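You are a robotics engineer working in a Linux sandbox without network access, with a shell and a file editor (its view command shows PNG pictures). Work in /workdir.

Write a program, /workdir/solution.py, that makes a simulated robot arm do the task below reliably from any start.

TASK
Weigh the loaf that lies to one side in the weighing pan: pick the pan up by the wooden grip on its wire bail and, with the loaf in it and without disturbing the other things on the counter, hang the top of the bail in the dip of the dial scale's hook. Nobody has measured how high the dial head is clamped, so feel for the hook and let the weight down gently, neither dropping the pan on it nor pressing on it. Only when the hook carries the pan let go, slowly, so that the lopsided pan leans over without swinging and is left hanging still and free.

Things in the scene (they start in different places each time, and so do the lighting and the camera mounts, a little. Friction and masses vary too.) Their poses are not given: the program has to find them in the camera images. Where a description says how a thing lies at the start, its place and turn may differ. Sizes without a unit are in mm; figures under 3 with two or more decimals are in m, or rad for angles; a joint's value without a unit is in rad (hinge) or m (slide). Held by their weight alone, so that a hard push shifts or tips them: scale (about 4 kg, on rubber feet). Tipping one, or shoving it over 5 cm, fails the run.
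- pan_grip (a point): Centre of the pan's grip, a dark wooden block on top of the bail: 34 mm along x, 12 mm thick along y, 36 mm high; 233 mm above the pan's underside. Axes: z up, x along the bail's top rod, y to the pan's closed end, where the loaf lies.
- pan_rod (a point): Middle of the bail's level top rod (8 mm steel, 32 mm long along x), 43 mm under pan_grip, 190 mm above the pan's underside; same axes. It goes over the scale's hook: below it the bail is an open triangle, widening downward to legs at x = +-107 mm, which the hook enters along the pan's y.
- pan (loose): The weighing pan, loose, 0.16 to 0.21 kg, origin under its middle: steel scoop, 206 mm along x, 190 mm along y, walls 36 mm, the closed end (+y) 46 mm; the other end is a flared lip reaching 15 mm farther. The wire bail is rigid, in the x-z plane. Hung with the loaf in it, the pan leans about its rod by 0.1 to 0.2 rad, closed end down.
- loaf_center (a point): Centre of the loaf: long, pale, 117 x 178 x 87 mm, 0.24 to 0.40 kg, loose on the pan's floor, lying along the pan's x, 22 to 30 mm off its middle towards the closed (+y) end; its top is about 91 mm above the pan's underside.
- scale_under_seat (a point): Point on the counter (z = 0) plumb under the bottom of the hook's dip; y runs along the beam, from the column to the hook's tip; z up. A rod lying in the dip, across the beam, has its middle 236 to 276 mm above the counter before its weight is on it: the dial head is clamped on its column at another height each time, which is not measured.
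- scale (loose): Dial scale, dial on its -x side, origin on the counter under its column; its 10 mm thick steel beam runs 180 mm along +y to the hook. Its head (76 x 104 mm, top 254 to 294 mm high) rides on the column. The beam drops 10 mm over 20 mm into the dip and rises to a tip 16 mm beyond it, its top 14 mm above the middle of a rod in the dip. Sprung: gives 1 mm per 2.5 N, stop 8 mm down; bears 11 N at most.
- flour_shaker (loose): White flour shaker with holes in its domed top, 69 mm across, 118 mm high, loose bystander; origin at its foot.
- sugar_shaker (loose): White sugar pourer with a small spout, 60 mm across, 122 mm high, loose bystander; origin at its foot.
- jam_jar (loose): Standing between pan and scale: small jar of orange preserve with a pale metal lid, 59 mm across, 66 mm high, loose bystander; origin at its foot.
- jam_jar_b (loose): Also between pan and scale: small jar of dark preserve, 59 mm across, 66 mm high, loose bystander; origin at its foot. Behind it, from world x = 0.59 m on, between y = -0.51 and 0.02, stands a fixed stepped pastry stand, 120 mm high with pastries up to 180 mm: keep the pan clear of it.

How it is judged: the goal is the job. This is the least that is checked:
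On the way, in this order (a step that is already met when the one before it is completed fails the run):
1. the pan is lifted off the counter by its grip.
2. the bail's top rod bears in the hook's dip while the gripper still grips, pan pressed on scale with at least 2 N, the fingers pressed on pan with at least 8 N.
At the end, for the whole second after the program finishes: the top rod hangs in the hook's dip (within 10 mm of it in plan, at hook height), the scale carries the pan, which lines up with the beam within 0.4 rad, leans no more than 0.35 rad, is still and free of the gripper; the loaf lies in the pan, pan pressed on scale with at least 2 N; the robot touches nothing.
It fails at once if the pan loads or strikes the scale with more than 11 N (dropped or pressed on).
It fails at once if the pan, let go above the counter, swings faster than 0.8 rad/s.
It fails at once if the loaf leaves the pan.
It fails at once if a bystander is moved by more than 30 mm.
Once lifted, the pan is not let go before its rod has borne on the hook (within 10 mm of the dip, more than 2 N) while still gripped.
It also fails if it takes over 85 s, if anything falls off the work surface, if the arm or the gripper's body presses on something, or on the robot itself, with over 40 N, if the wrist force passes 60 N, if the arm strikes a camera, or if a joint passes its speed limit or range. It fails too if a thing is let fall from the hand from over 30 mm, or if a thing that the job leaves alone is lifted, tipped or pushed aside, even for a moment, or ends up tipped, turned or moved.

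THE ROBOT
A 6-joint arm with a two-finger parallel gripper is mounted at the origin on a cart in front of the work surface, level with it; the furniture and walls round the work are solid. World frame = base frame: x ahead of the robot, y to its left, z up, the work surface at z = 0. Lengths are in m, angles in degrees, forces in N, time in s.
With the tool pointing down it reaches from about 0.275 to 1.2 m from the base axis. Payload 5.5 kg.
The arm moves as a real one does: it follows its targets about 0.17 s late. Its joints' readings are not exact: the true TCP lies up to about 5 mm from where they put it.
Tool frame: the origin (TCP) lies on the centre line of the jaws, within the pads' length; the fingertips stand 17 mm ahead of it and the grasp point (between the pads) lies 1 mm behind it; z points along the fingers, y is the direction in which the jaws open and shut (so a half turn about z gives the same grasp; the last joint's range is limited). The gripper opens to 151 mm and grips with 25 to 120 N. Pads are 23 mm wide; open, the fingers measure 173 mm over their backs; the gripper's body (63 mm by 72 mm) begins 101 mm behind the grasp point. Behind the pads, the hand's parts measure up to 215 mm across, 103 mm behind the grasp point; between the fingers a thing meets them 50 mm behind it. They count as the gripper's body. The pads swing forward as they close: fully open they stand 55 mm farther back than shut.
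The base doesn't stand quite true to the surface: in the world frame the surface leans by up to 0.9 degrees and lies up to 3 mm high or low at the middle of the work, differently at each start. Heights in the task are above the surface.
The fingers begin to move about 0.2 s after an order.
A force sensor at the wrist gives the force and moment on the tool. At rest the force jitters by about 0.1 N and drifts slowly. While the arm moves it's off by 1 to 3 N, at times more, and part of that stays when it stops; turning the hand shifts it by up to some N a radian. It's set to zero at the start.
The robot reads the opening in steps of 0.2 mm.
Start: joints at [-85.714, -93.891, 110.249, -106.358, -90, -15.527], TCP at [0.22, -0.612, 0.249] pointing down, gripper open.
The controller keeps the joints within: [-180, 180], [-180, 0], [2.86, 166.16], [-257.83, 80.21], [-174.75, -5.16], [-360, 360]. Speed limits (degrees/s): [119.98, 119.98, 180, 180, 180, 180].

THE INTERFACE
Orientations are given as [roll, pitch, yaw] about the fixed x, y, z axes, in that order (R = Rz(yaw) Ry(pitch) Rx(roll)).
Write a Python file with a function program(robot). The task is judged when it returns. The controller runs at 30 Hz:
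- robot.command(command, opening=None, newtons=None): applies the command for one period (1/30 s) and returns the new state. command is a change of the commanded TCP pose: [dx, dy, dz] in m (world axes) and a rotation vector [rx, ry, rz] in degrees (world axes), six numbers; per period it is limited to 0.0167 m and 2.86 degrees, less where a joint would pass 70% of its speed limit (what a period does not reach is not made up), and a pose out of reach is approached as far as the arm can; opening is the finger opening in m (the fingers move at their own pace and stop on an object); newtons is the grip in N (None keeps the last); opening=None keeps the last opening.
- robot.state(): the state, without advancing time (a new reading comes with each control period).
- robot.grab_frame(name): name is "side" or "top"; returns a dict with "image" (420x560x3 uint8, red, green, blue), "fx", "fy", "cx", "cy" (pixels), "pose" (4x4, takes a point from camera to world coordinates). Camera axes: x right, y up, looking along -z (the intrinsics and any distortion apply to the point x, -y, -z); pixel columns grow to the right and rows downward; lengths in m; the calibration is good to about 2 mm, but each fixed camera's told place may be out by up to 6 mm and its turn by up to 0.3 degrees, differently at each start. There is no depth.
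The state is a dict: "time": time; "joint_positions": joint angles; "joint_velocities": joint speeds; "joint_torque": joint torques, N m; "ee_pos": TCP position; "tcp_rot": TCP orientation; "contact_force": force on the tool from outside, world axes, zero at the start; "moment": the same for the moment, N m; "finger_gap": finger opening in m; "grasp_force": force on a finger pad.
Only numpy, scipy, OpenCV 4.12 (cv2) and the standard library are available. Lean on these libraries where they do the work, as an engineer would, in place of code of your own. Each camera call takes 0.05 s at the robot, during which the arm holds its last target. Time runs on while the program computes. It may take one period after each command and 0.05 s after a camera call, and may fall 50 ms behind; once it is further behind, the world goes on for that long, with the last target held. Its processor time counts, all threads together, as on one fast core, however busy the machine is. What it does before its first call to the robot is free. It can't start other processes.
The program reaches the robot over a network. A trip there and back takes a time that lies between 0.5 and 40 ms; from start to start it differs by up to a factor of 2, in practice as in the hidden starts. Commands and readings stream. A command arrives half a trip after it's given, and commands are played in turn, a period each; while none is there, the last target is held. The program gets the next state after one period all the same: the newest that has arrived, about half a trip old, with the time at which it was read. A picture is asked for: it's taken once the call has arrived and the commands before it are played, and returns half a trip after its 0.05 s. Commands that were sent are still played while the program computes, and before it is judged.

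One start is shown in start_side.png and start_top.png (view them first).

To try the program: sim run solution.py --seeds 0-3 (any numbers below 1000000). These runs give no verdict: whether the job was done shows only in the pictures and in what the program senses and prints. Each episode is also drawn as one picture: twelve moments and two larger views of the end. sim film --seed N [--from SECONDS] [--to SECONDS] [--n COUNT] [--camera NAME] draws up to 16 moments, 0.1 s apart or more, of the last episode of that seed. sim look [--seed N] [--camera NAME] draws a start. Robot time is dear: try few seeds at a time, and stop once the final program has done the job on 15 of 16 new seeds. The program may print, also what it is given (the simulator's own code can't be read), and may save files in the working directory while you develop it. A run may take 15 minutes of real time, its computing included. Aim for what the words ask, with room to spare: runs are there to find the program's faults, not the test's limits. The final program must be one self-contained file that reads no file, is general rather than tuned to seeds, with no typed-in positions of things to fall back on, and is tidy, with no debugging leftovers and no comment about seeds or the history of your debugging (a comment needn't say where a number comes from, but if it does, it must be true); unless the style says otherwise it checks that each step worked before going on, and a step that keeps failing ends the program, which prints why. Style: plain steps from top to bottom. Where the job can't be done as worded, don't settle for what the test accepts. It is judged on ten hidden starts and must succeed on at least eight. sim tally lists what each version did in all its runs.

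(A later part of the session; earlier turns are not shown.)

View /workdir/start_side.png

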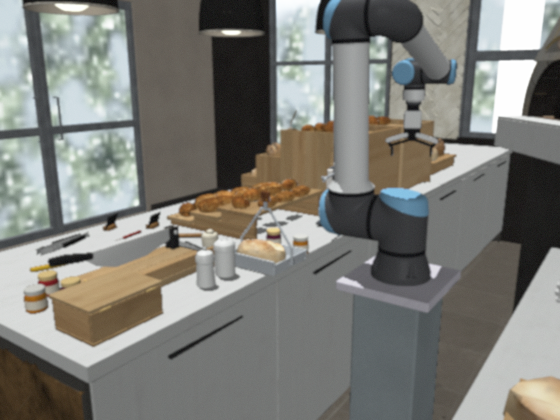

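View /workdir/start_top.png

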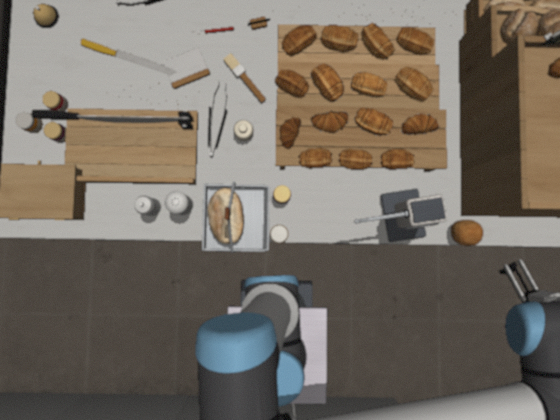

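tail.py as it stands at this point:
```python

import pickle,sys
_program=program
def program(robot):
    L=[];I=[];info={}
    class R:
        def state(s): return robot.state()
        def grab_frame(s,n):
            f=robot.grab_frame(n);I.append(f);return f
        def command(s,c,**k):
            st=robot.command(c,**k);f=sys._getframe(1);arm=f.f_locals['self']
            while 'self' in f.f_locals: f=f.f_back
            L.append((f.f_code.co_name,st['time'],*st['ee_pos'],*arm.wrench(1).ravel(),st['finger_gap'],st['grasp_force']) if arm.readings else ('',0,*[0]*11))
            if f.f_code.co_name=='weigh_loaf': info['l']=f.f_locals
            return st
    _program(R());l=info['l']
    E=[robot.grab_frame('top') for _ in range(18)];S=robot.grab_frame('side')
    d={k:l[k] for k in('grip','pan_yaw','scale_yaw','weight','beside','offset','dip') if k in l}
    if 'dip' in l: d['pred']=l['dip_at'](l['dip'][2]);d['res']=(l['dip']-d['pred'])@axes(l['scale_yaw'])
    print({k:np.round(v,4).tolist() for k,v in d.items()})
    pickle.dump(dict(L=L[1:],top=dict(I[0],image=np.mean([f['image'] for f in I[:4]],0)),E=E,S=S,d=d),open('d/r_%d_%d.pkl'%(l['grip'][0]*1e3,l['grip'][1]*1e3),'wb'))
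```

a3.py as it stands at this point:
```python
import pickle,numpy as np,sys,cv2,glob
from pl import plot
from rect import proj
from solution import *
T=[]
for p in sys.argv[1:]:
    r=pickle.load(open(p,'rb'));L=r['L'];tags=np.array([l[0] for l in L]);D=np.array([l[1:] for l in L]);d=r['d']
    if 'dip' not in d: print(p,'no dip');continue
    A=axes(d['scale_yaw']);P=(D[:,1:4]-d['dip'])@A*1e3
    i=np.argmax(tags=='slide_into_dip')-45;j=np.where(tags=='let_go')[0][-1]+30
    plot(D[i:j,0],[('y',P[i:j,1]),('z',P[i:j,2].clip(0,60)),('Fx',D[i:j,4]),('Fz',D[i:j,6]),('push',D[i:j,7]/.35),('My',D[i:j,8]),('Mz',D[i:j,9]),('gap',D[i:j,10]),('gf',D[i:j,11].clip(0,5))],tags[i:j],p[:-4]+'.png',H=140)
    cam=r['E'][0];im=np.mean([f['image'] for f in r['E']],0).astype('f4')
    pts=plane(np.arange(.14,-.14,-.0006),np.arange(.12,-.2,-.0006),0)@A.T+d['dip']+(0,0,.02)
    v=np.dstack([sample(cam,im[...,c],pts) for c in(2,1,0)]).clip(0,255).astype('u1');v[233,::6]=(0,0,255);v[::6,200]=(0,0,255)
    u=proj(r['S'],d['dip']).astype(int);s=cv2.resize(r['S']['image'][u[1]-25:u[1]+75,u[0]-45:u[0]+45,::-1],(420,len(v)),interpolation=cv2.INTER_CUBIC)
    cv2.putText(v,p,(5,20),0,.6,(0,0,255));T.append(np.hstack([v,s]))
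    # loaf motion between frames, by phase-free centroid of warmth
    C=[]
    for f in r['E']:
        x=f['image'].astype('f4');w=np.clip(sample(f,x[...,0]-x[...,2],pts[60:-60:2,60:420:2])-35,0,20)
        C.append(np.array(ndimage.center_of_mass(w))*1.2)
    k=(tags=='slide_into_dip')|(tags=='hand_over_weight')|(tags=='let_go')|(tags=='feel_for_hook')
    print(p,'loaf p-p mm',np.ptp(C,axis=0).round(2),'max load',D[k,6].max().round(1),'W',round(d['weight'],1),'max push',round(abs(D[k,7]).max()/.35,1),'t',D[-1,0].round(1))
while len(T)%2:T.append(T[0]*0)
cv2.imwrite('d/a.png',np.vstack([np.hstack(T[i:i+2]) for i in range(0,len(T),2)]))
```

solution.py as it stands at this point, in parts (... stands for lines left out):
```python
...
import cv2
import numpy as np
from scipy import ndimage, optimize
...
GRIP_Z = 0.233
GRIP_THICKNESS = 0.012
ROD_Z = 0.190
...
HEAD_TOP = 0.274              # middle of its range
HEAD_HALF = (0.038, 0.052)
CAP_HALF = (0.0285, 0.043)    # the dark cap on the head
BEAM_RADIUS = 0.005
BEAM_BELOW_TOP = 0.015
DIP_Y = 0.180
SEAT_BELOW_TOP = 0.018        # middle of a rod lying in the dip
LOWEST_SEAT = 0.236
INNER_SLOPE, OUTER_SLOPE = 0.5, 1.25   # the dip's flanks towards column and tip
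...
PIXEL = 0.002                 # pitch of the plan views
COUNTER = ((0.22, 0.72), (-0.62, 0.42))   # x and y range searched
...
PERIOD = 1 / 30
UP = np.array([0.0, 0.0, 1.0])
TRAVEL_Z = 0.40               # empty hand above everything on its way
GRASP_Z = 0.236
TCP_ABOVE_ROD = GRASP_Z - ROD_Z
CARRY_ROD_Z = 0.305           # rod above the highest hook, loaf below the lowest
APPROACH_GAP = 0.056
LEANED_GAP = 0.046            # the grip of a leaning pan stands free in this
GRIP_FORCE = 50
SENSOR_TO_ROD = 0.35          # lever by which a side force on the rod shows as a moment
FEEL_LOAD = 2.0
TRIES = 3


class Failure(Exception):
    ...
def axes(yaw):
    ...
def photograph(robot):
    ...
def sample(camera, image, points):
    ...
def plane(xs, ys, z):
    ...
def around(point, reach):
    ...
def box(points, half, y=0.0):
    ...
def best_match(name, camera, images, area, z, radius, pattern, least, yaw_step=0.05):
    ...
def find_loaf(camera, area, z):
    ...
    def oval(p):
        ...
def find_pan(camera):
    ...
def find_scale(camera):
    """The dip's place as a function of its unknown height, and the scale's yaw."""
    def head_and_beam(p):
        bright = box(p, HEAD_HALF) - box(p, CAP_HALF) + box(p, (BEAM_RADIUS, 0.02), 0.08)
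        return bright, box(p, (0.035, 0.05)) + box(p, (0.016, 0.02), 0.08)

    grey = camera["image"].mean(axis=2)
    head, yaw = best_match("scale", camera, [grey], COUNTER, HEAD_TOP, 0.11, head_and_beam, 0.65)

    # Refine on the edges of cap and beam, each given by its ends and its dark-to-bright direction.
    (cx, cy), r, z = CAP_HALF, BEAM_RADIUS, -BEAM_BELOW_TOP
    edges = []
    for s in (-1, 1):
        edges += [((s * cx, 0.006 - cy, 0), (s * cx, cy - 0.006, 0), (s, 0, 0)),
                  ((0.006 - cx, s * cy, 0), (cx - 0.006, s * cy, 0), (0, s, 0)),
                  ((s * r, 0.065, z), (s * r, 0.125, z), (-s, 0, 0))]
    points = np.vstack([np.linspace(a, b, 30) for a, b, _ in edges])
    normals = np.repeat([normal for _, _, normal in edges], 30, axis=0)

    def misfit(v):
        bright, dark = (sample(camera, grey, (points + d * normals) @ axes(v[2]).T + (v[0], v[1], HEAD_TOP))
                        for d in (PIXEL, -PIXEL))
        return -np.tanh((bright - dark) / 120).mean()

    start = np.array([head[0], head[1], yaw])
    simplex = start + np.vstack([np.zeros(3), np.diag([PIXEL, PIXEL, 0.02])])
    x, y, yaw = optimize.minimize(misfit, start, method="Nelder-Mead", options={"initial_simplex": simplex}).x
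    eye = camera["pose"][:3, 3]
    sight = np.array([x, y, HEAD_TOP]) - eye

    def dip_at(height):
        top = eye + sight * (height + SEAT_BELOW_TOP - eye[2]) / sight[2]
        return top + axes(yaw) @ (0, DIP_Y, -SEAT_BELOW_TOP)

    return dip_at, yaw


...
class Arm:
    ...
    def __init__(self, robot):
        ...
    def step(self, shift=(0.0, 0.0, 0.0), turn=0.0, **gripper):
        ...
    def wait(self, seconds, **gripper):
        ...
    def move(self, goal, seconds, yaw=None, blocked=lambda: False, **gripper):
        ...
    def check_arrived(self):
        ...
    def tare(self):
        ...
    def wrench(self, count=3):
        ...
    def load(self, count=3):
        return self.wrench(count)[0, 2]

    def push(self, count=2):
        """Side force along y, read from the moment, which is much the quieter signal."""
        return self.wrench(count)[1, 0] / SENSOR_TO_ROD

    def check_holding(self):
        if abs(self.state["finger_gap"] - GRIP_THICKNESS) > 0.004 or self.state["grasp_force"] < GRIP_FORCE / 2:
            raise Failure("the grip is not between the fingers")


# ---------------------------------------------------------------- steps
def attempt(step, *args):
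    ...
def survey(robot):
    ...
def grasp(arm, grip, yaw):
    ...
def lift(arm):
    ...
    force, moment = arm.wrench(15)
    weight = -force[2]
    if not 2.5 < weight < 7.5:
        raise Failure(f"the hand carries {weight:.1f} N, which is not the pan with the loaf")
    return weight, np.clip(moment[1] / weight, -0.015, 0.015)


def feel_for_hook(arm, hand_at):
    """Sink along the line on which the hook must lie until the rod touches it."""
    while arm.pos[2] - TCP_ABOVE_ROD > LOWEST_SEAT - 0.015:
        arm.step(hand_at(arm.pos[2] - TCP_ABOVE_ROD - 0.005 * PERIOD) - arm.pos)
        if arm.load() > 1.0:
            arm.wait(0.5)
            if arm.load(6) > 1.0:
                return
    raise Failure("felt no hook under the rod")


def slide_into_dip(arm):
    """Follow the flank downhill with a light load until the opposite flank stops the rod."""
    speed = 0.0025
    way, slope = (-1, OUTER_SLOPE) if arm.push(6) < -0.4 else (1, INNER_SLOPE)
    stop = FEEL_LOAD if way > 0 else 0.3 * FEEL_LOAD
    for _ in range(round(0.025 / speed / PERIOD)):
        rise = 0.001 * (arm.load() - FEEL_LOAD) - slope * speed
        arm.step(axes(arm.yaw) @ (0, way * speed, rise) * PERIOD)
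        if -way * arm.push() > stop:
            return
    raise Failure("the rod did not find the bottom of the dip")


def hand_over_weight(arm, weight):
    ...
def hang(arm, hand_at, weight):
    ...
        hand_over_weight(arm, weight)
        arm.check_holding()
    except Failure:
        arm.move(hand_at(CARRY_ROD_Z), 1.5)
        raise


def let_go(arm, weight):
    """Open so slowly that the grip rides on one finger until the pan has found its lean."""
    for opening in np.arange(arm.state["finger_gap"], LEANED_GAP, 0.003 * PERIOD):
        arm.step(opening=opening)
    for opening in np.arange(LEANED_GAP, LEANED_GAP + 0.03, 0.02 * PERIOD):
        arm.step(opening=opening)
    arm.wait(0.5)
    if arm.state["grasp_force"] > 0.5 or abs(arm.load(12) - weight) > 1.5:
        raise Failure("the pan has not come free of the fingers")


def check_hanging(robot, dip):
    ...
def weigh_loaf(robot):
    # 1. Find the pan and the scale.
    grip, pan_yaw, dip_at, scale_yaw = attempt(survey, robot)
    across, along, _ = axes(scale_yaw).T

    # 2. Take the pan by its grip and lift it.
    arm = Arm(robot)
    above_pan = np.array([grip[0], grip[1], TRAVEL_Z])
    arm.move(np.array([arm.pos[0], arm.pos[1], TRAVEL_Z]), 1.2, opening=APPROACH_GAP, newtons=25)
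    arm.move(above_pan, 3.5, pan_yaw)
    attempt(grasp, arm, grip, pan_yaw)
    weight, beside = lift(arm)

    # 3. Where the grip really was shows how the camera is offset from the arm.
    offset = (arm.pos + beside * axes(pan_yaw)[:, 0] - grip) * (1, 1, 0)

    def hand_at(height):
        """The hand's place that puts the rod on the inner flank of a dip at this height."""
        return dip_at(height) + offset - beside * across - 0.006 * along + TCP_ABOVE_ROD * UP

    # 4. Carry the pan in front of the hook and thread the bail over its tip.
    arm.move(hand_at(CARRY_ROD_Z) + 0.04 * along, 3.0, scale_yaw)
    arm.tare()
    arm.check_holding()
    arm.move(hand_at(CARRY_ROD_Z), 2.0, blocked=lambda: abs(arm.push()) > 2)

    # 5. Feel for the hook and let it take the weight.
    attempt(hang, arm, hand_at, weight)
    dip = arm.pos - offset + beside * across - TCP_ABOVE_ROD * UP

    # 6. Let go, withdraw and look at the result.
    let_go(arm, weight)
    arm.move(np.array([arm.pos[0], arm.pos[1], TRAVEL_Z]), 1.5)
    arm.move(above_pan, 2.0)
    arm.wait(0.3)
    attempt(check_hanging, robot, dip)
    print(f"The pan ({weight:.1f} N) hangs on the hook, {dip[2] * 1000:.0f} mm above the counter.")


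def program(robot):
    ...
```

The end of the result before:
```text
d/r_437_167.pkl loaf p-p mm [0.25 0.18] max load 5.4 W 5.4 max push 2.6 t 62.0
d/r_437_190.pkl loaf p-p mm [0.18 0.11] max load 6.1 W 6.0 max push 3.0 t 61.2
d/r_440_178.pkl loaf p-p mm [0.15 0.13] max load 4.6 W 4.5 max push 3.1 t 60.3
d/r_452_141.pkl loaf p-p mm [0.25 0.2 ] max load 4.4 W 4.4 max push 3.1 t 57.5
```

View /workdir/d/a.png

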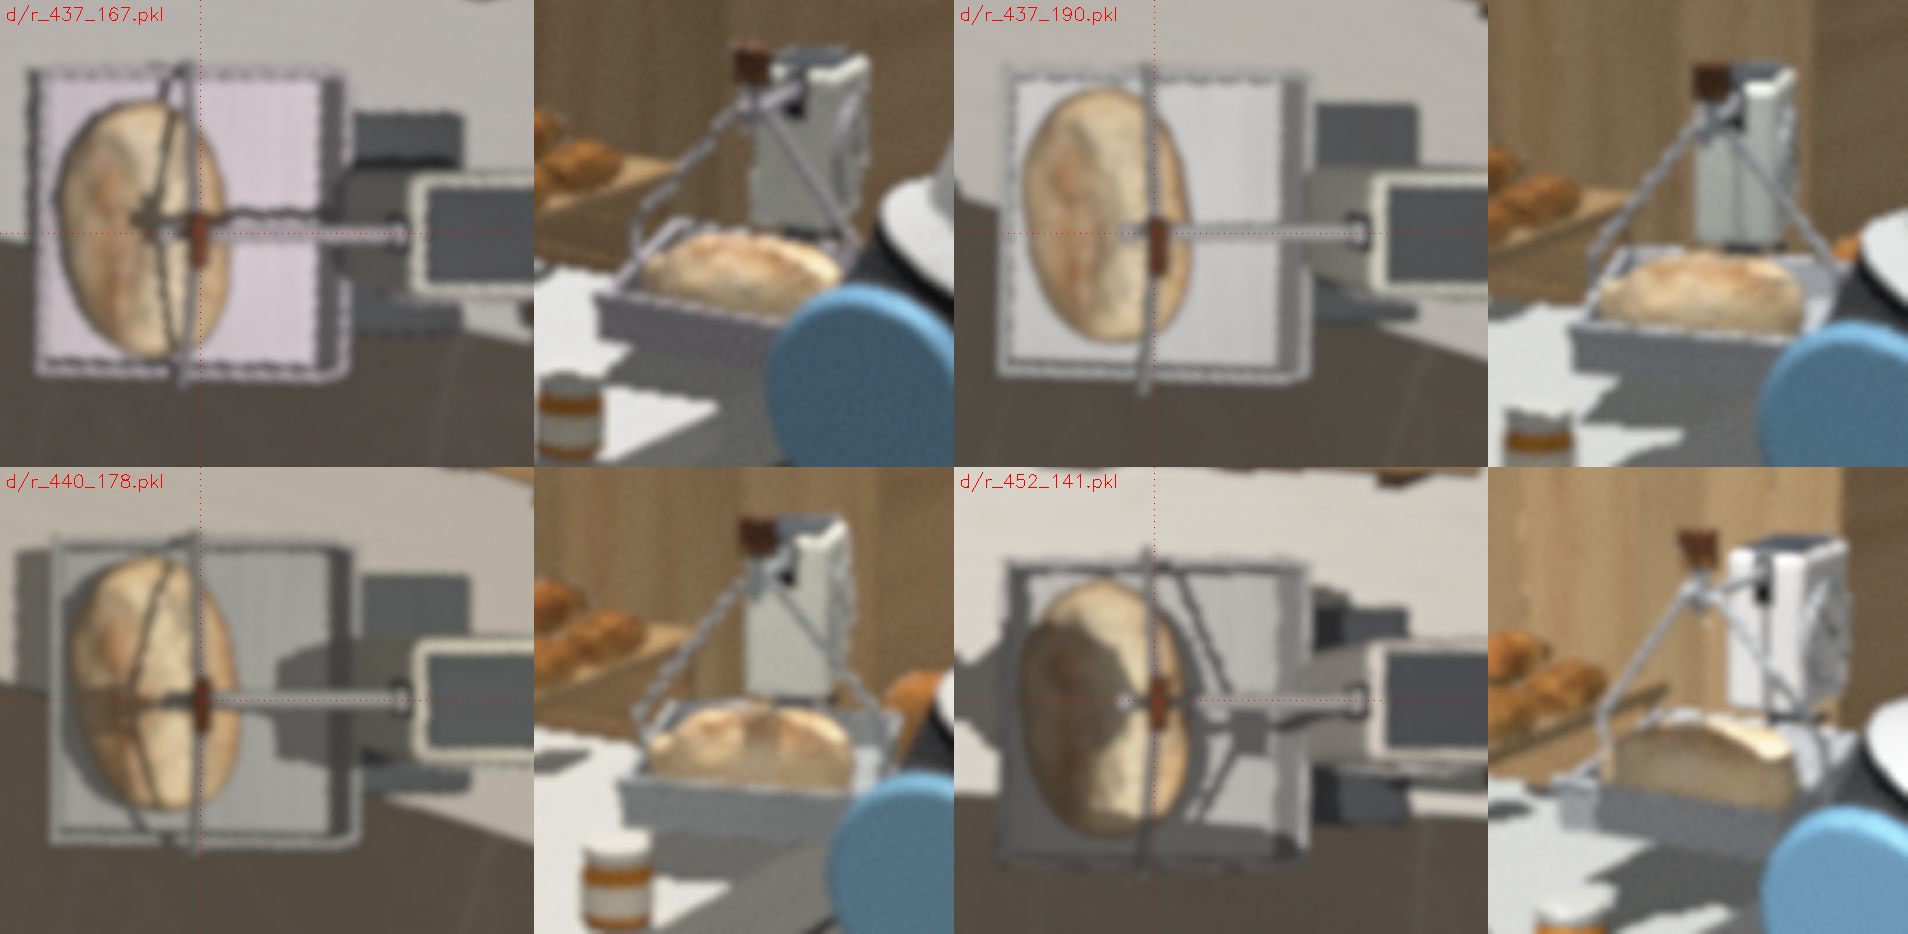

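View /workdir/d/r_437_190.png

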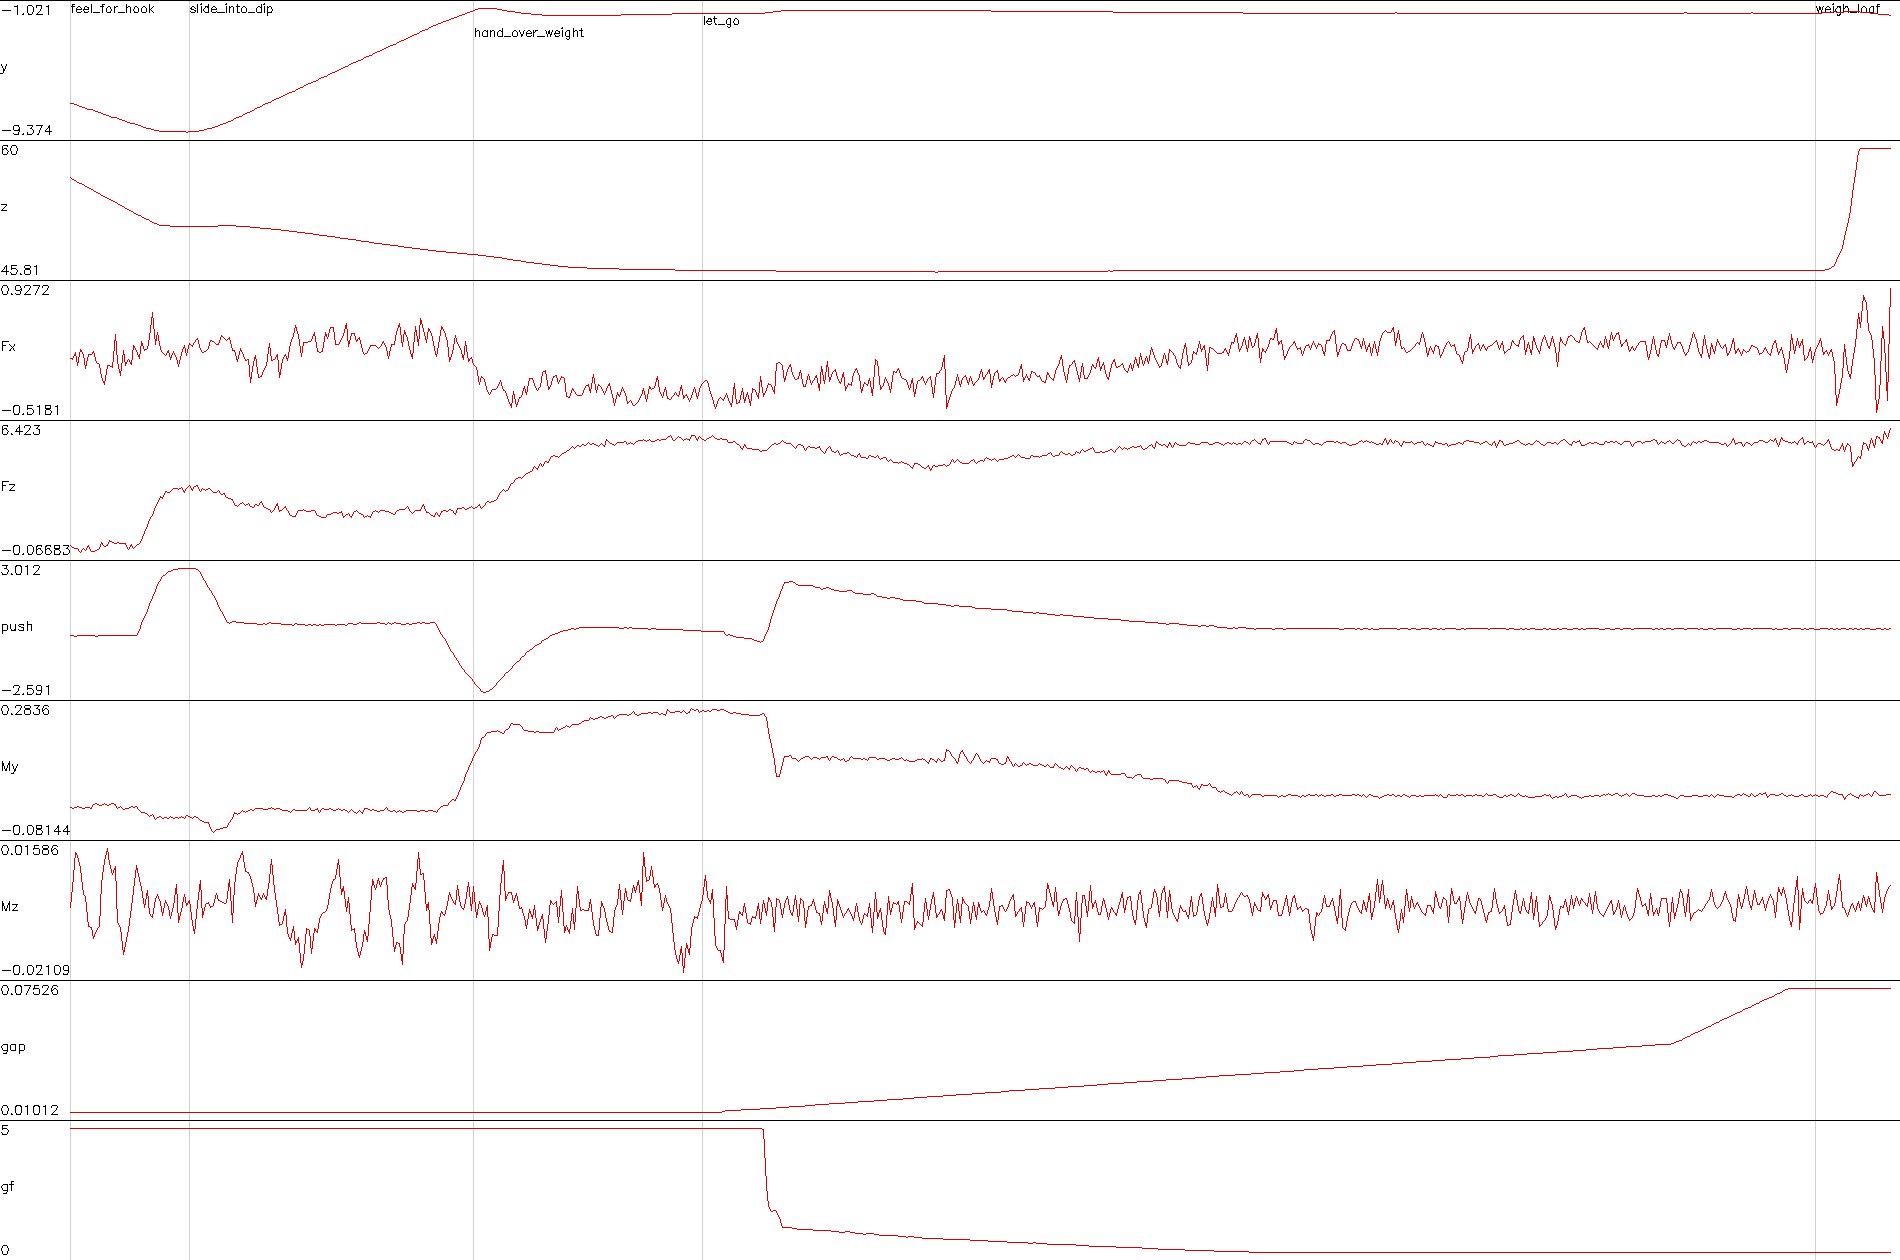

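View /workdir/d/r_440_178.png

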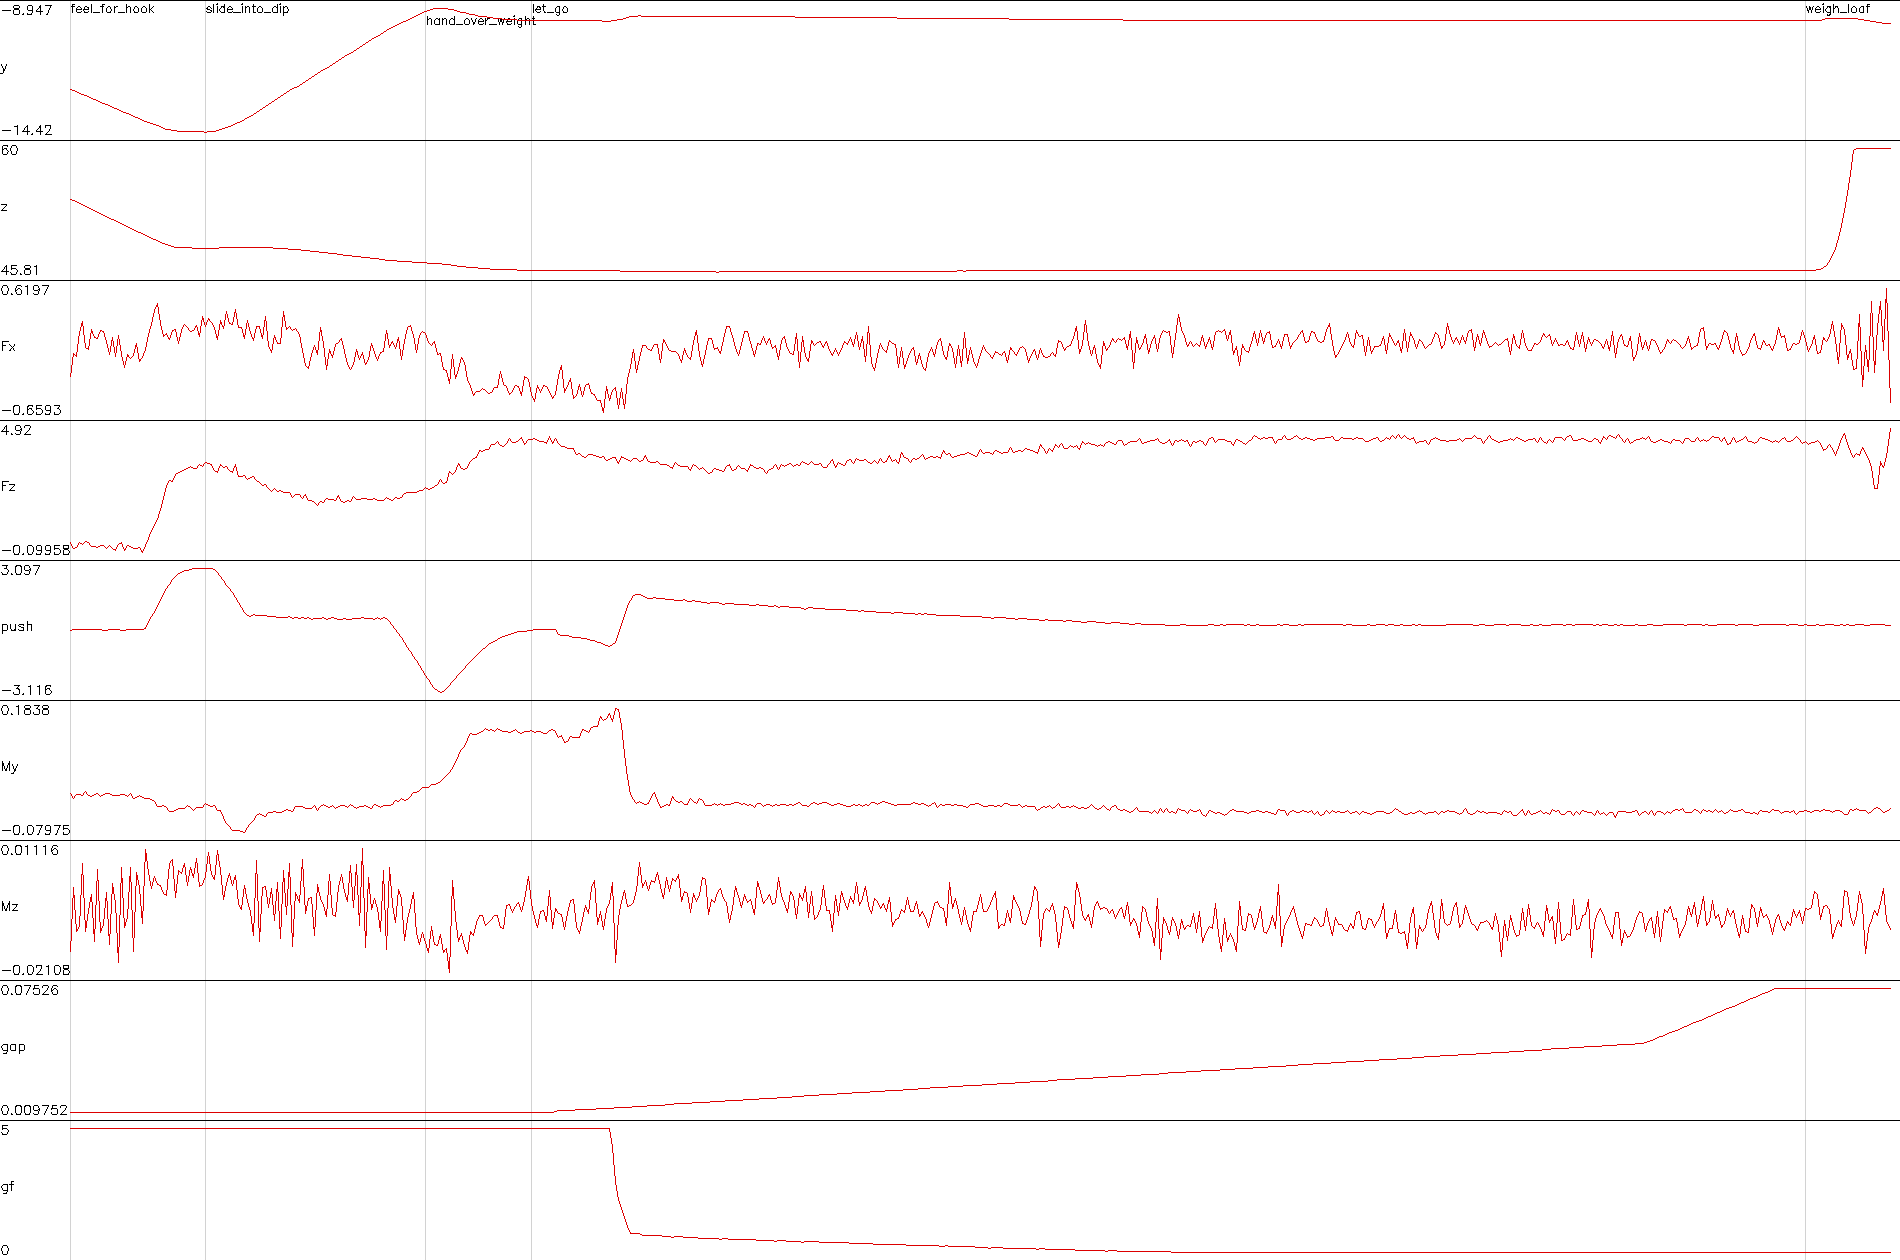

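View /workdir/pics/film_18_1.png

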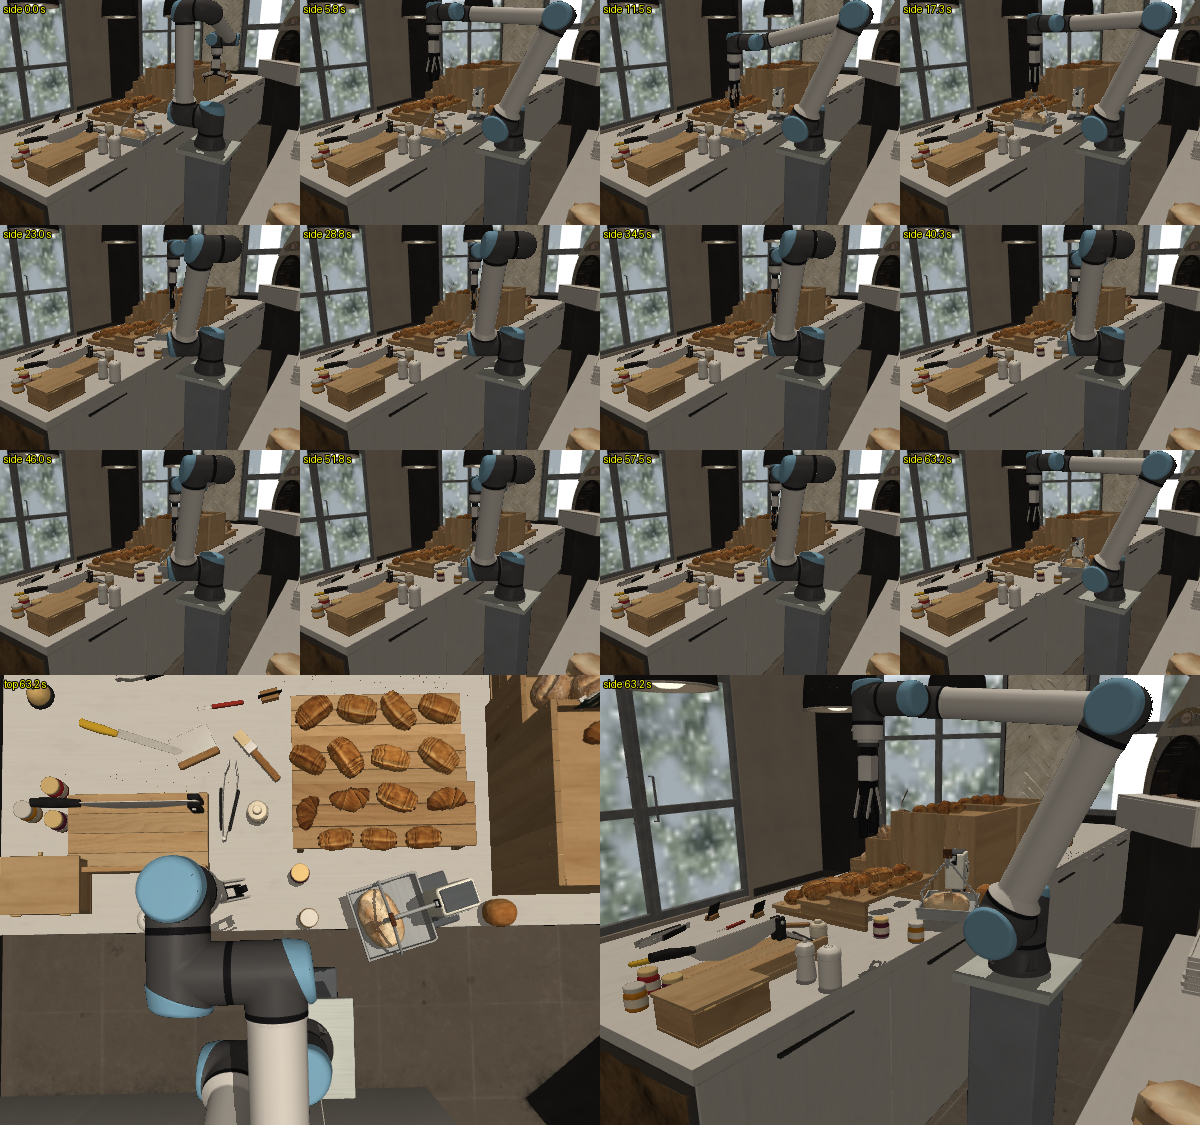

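```bash
cd /workdir; python3 - <<'E'
s=open('solution.py').read()
def rep(a,b):
    global s
    assert s.count(a)==1,a
    s=s.replace(a,b)
def between(a,b,new):
    global s
    i=s.index(a);j=s.index(b,i);s=s[:i]+new+s[j:]
rep('''"""The dip's place as a function of its unknown height, and the scale's yaw."""''',
'''"""The line on which the dip lies, its height being unknown, and the scale's yaw.

    The line is given by its point at CARRY_ROD_Z and by its run per metre of height.
    """''')
between('    eye = camera["pose"][:3, 3]\n    sight','\n\n# -----','''    head = np.array([x, y, HEAD_TOP])
    sight = head - camera["pose"][:3, 3]
    sight /= sight[2]
    dip = head + axes(yaw) @ (0, DIP_Y, -SEAT_BELOW_TOP)
    return dip + (CARRY_ROD_Z - dip[2]) * sight, sight, yaw
''')
rep('''    def check_holding''','''    def push_across(self):
        """Side force along x, likewise."""
        return -self.wrench(1)[1, 1] / SENSOR_TO_ROD

    def check_holding''')
between('def feel_for_hook','def slide_into','''def feel_for_hook(arm, sight):
    """Sink along the line on which the hook must lie until the rod touches it."""
    while arm.pos[2] - TCP_ABOVE_ROD > LOWEST_SEAT - 0.015:
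        arm.step(-0.0045 * PERIOD * sight)
        if arm.load() > 0.9:
            arm.wait(0.4)
            if arm.load(6) > 0.9:
                return
    raise Failure("felt no hook under the rod")


def feel_for_leg(arm, way):
    """Move along the rod until a leg of the bail touches the hook; return the hand's place there."""
    for _ in range(round(0.03 / 0.004 / PERIOD)):
        arm.step(axes(arm.yaw) @ (way * 0.004 * PERIOD, 0, 0))
        if -way * arm.push_across() > 0.35:
            return arm.pos
    raise Failure("felt no leg of the bail beside the hook")


def centre_rod(arm):
    """Just above the hook, touch it with either leg of the bail and stop midway."""
    across = axes(arm.yaw)[:, 0]
    arm.move(arm.pos + 0.004 * UP, 0.4)
    arm.tare()
    first = feel_for_leg(arm, 1)
    arm.move(first - 0.02 * across, 1.0)
    arm.wait(0.2)
    second = feel_for_leg(arm, -1)
    if np.linalg.norm(first - second) < 0.022:
        raise Failure("the hook has too little room between the bail's legs")
    arm.move((first + second) / 2, 0.8)
    arm.tare()


''')
between('def hang(','def let_go','''def hang(arm, sight, weight):
    """From above the hook, set the rod down in the dip; after a failure, rise again."""
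    start = arm.pos
    arm.tare()
    arm.check_arrived()
    try:
        feel_for_hook(arm, sight)
        centre_rod(arm)
        feel_for_hook(arm, sight)
        slide_into_dip(arm)
        hand_over_weight(arm, weight)
        arm.check_holding()
    except Failure:
        arm.move(arm.pos + 0.02 * UP, 0.8)
        arm.move(start, 1.2)
        raise


''')
rep('grip, pan_yaw, dip_at, scale_yaw =','grip, pan_yaw, above_dip, sight, scale_yaw =')
between('''
    def hand_at''','    # 5.','''
    # 4. Carry the pan in front of the hook and thread the bail over its tip, aiming at the inner flank.
    hand_from_rod = offset - beside * across + TCP_ABOVE_ROD * UP
    threaded = above_dip - 0.005 * along + hand_from_rod
    arm.move(threaded + 0.04 * along, 3.0, scale_yaw)
    arm.tare()
    arm.check_holding()
    arm.move(threaded, 2.0, blocked=lambda: abs(arm.push()) > 2)

''')
rep('attempt(hang, arm, hand_at, weight)','attempt(hang, arm, sight, weight)')
rep('dip = arm.pos - offset + beside * across - TCP_ABOVE_ROD * UP','dip = arm.pos - hand_from_rod')
rep('LEANED_GAP = 0.046 ','LEANED_GAP = 0.042 ')
rep('LEANED_GAP, 0.003 * PERIOD','LEANED_GAP, 0.0035 * PERIOD')
open('solution.py','w').write(s)
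t=open('tail.py').read().replace("l['dip_at'](l['dip'][2])","l['above_dip']+l['sight']*(l['dip'][2]-CARRY_ROD_Z)")
open('tail.py','w').write(t)
t=open('a3.py').read().replace("np.argmax(tags=='slide_into_dip')","np.argmax(tags=='centre_rod')").replace("[('y',P","[('x',P[i:j,0]),('y',P").replace(",('Mz',D[i:j,9])","").replace("|(tags=='let_go')","|(tags=='let_go')|(tags=='centre_rod')|(tags=='feel_for_leg')").replace("'t',D","'across',round(abs(D[k,8]).max()/.35,1),'|F|',np.linalg.norm(D[k,4:7],axis=1).max().round(1),'width',np.ptp(P[tags=='feel_for_leg',0]).round(1),'free gap',D[(tags=='let_go')&(D[:,11]>.01),10].max().round(4),'t',D")
open('a3.py','w').write(t)
E
rm d/r_*; cat solution.py tail.py > dev.py && sim run dev.py --seeds 0,4,5,6 | grep -v drawn;python3 a3.py d/r_*.pkl
```

View /workdir/d/a.png

View /workdir/d/r_437_190.png

```text
seed 0: ran (75.43 s, 0.59 s of it while the program computed)
  peaks (forces smoothed over 0.04 s; joint_speed as a share of its limit): {'wrist_N': 6.43, 'joint_speed': 0.54}
  printed:
    The pan (6.0 N) hangs on the hook, 245 mm above the counter.
    {'grip': [0.4374, 0.1901, 0.233], 'pan_yaw': -0.03, 'scale_yaw': 0.3015, 'weight': 5.9694, 'beside': 0.0, 'offset': [-0.0, -0.0015, 0.0], 'dip': [0.3824, -0.2387, 0.2449], 'pred': [0.378, -0.2447, 0.2449], 'res': [0.006, 0.0044, 0.0]}
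seed 4: ran (82.73 s, 0.59 s of it while the program computed)
  peaks (forces smoothed over 0.04 s; joint_speed as a share of its limit): {'wrist_N': 6.29, 'joint_speed': 0.56}
  printed:
    hang: the hook has too little room between the bail's legs; trying again
    hang: the hook has too little room between the bail's legs; trying again
    Stopped: the hook has too little room between the bail's legs.
    {'grip': [0.437, 0.2112, 0.233], 'pan_yaw': 0.215, 'scale_yaw': 0.0402, 'weight': 4.907, 'beside': 0.0059, 'offset': [0.0061, -0.0002, 0.0]}
seed 5: ran (76.26 s, 0.59 s of it while the program computed)
  peaks (forces smoothed over 0.04 s; joint_speed as a share of its limit): {'wrist_N': 5.9, 'joint_speed': 0.51}
  printed:
    The pan (5.1 N) hangs on the hook, 232 mm above the counter.
    {'grip': [0.4399, 0.1642, 0.233], 'pan_yaw': -0.28, 'scale_yaw': 0.104, 'weight': 5.0975, 'beside': 0.0018, 'offset': [0.0014, -0.0015, 0.0], 'dip': [0.4576, -0.204, 0.2322], 'pred': [0.4522, -0.205, 0.2322], 'res': [0.0054, 0.0004, 0.0]}
seed 6: ran (66.32 s, 0.59 s of it while the program computed)
  peaks (forces smoothed over 0.04 s; joint_speed as a share of its limit): {'wrist_N': 9.95, 'joint_speed': 0.54}
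  printed:
    The pan (5.0 N) hangs on the hook, 274 mm above the counter.
    {'grip': [0.4476, 0.1937, 0.233], 'pan_yaw': 0.11, 'scale_yaw': 0.1358, 'weight': 5.0402, 'beside': 0.0009, 'offset': [0.0008, 0.0015, 0.0], 'dip': [0.4187, -0.2589, 0.2736], 'pred': [0.4166, -0.2615, 0.2736], 'res': [0.0025, 0.0023, 0.0]}
4 run
d/r_437_190.pkl loaf p-p mm [0.15 0.11] max load 6.1 W 6.0 max push 2.9 across 1.4 |F| 6.1 width 27.9 free gap 0.0291 t 72.5
d/r_437_211.pkl no dip
d/r_439_164.pkl loaf p-p mm [0.27 0.24] max load 5.1 W 5.1 max push 3.0 across 1.2 |F| 5.2 width 28.0 free gap 0.0293 t 73.4
d/r_447_193.pkl loaf p-p mm [0.37 0.32] max load 5.2 W 5.0 max push 3.0 across 1.3 |F| 5.2 width 27.5 free gap 0.0285 t 63.5
```

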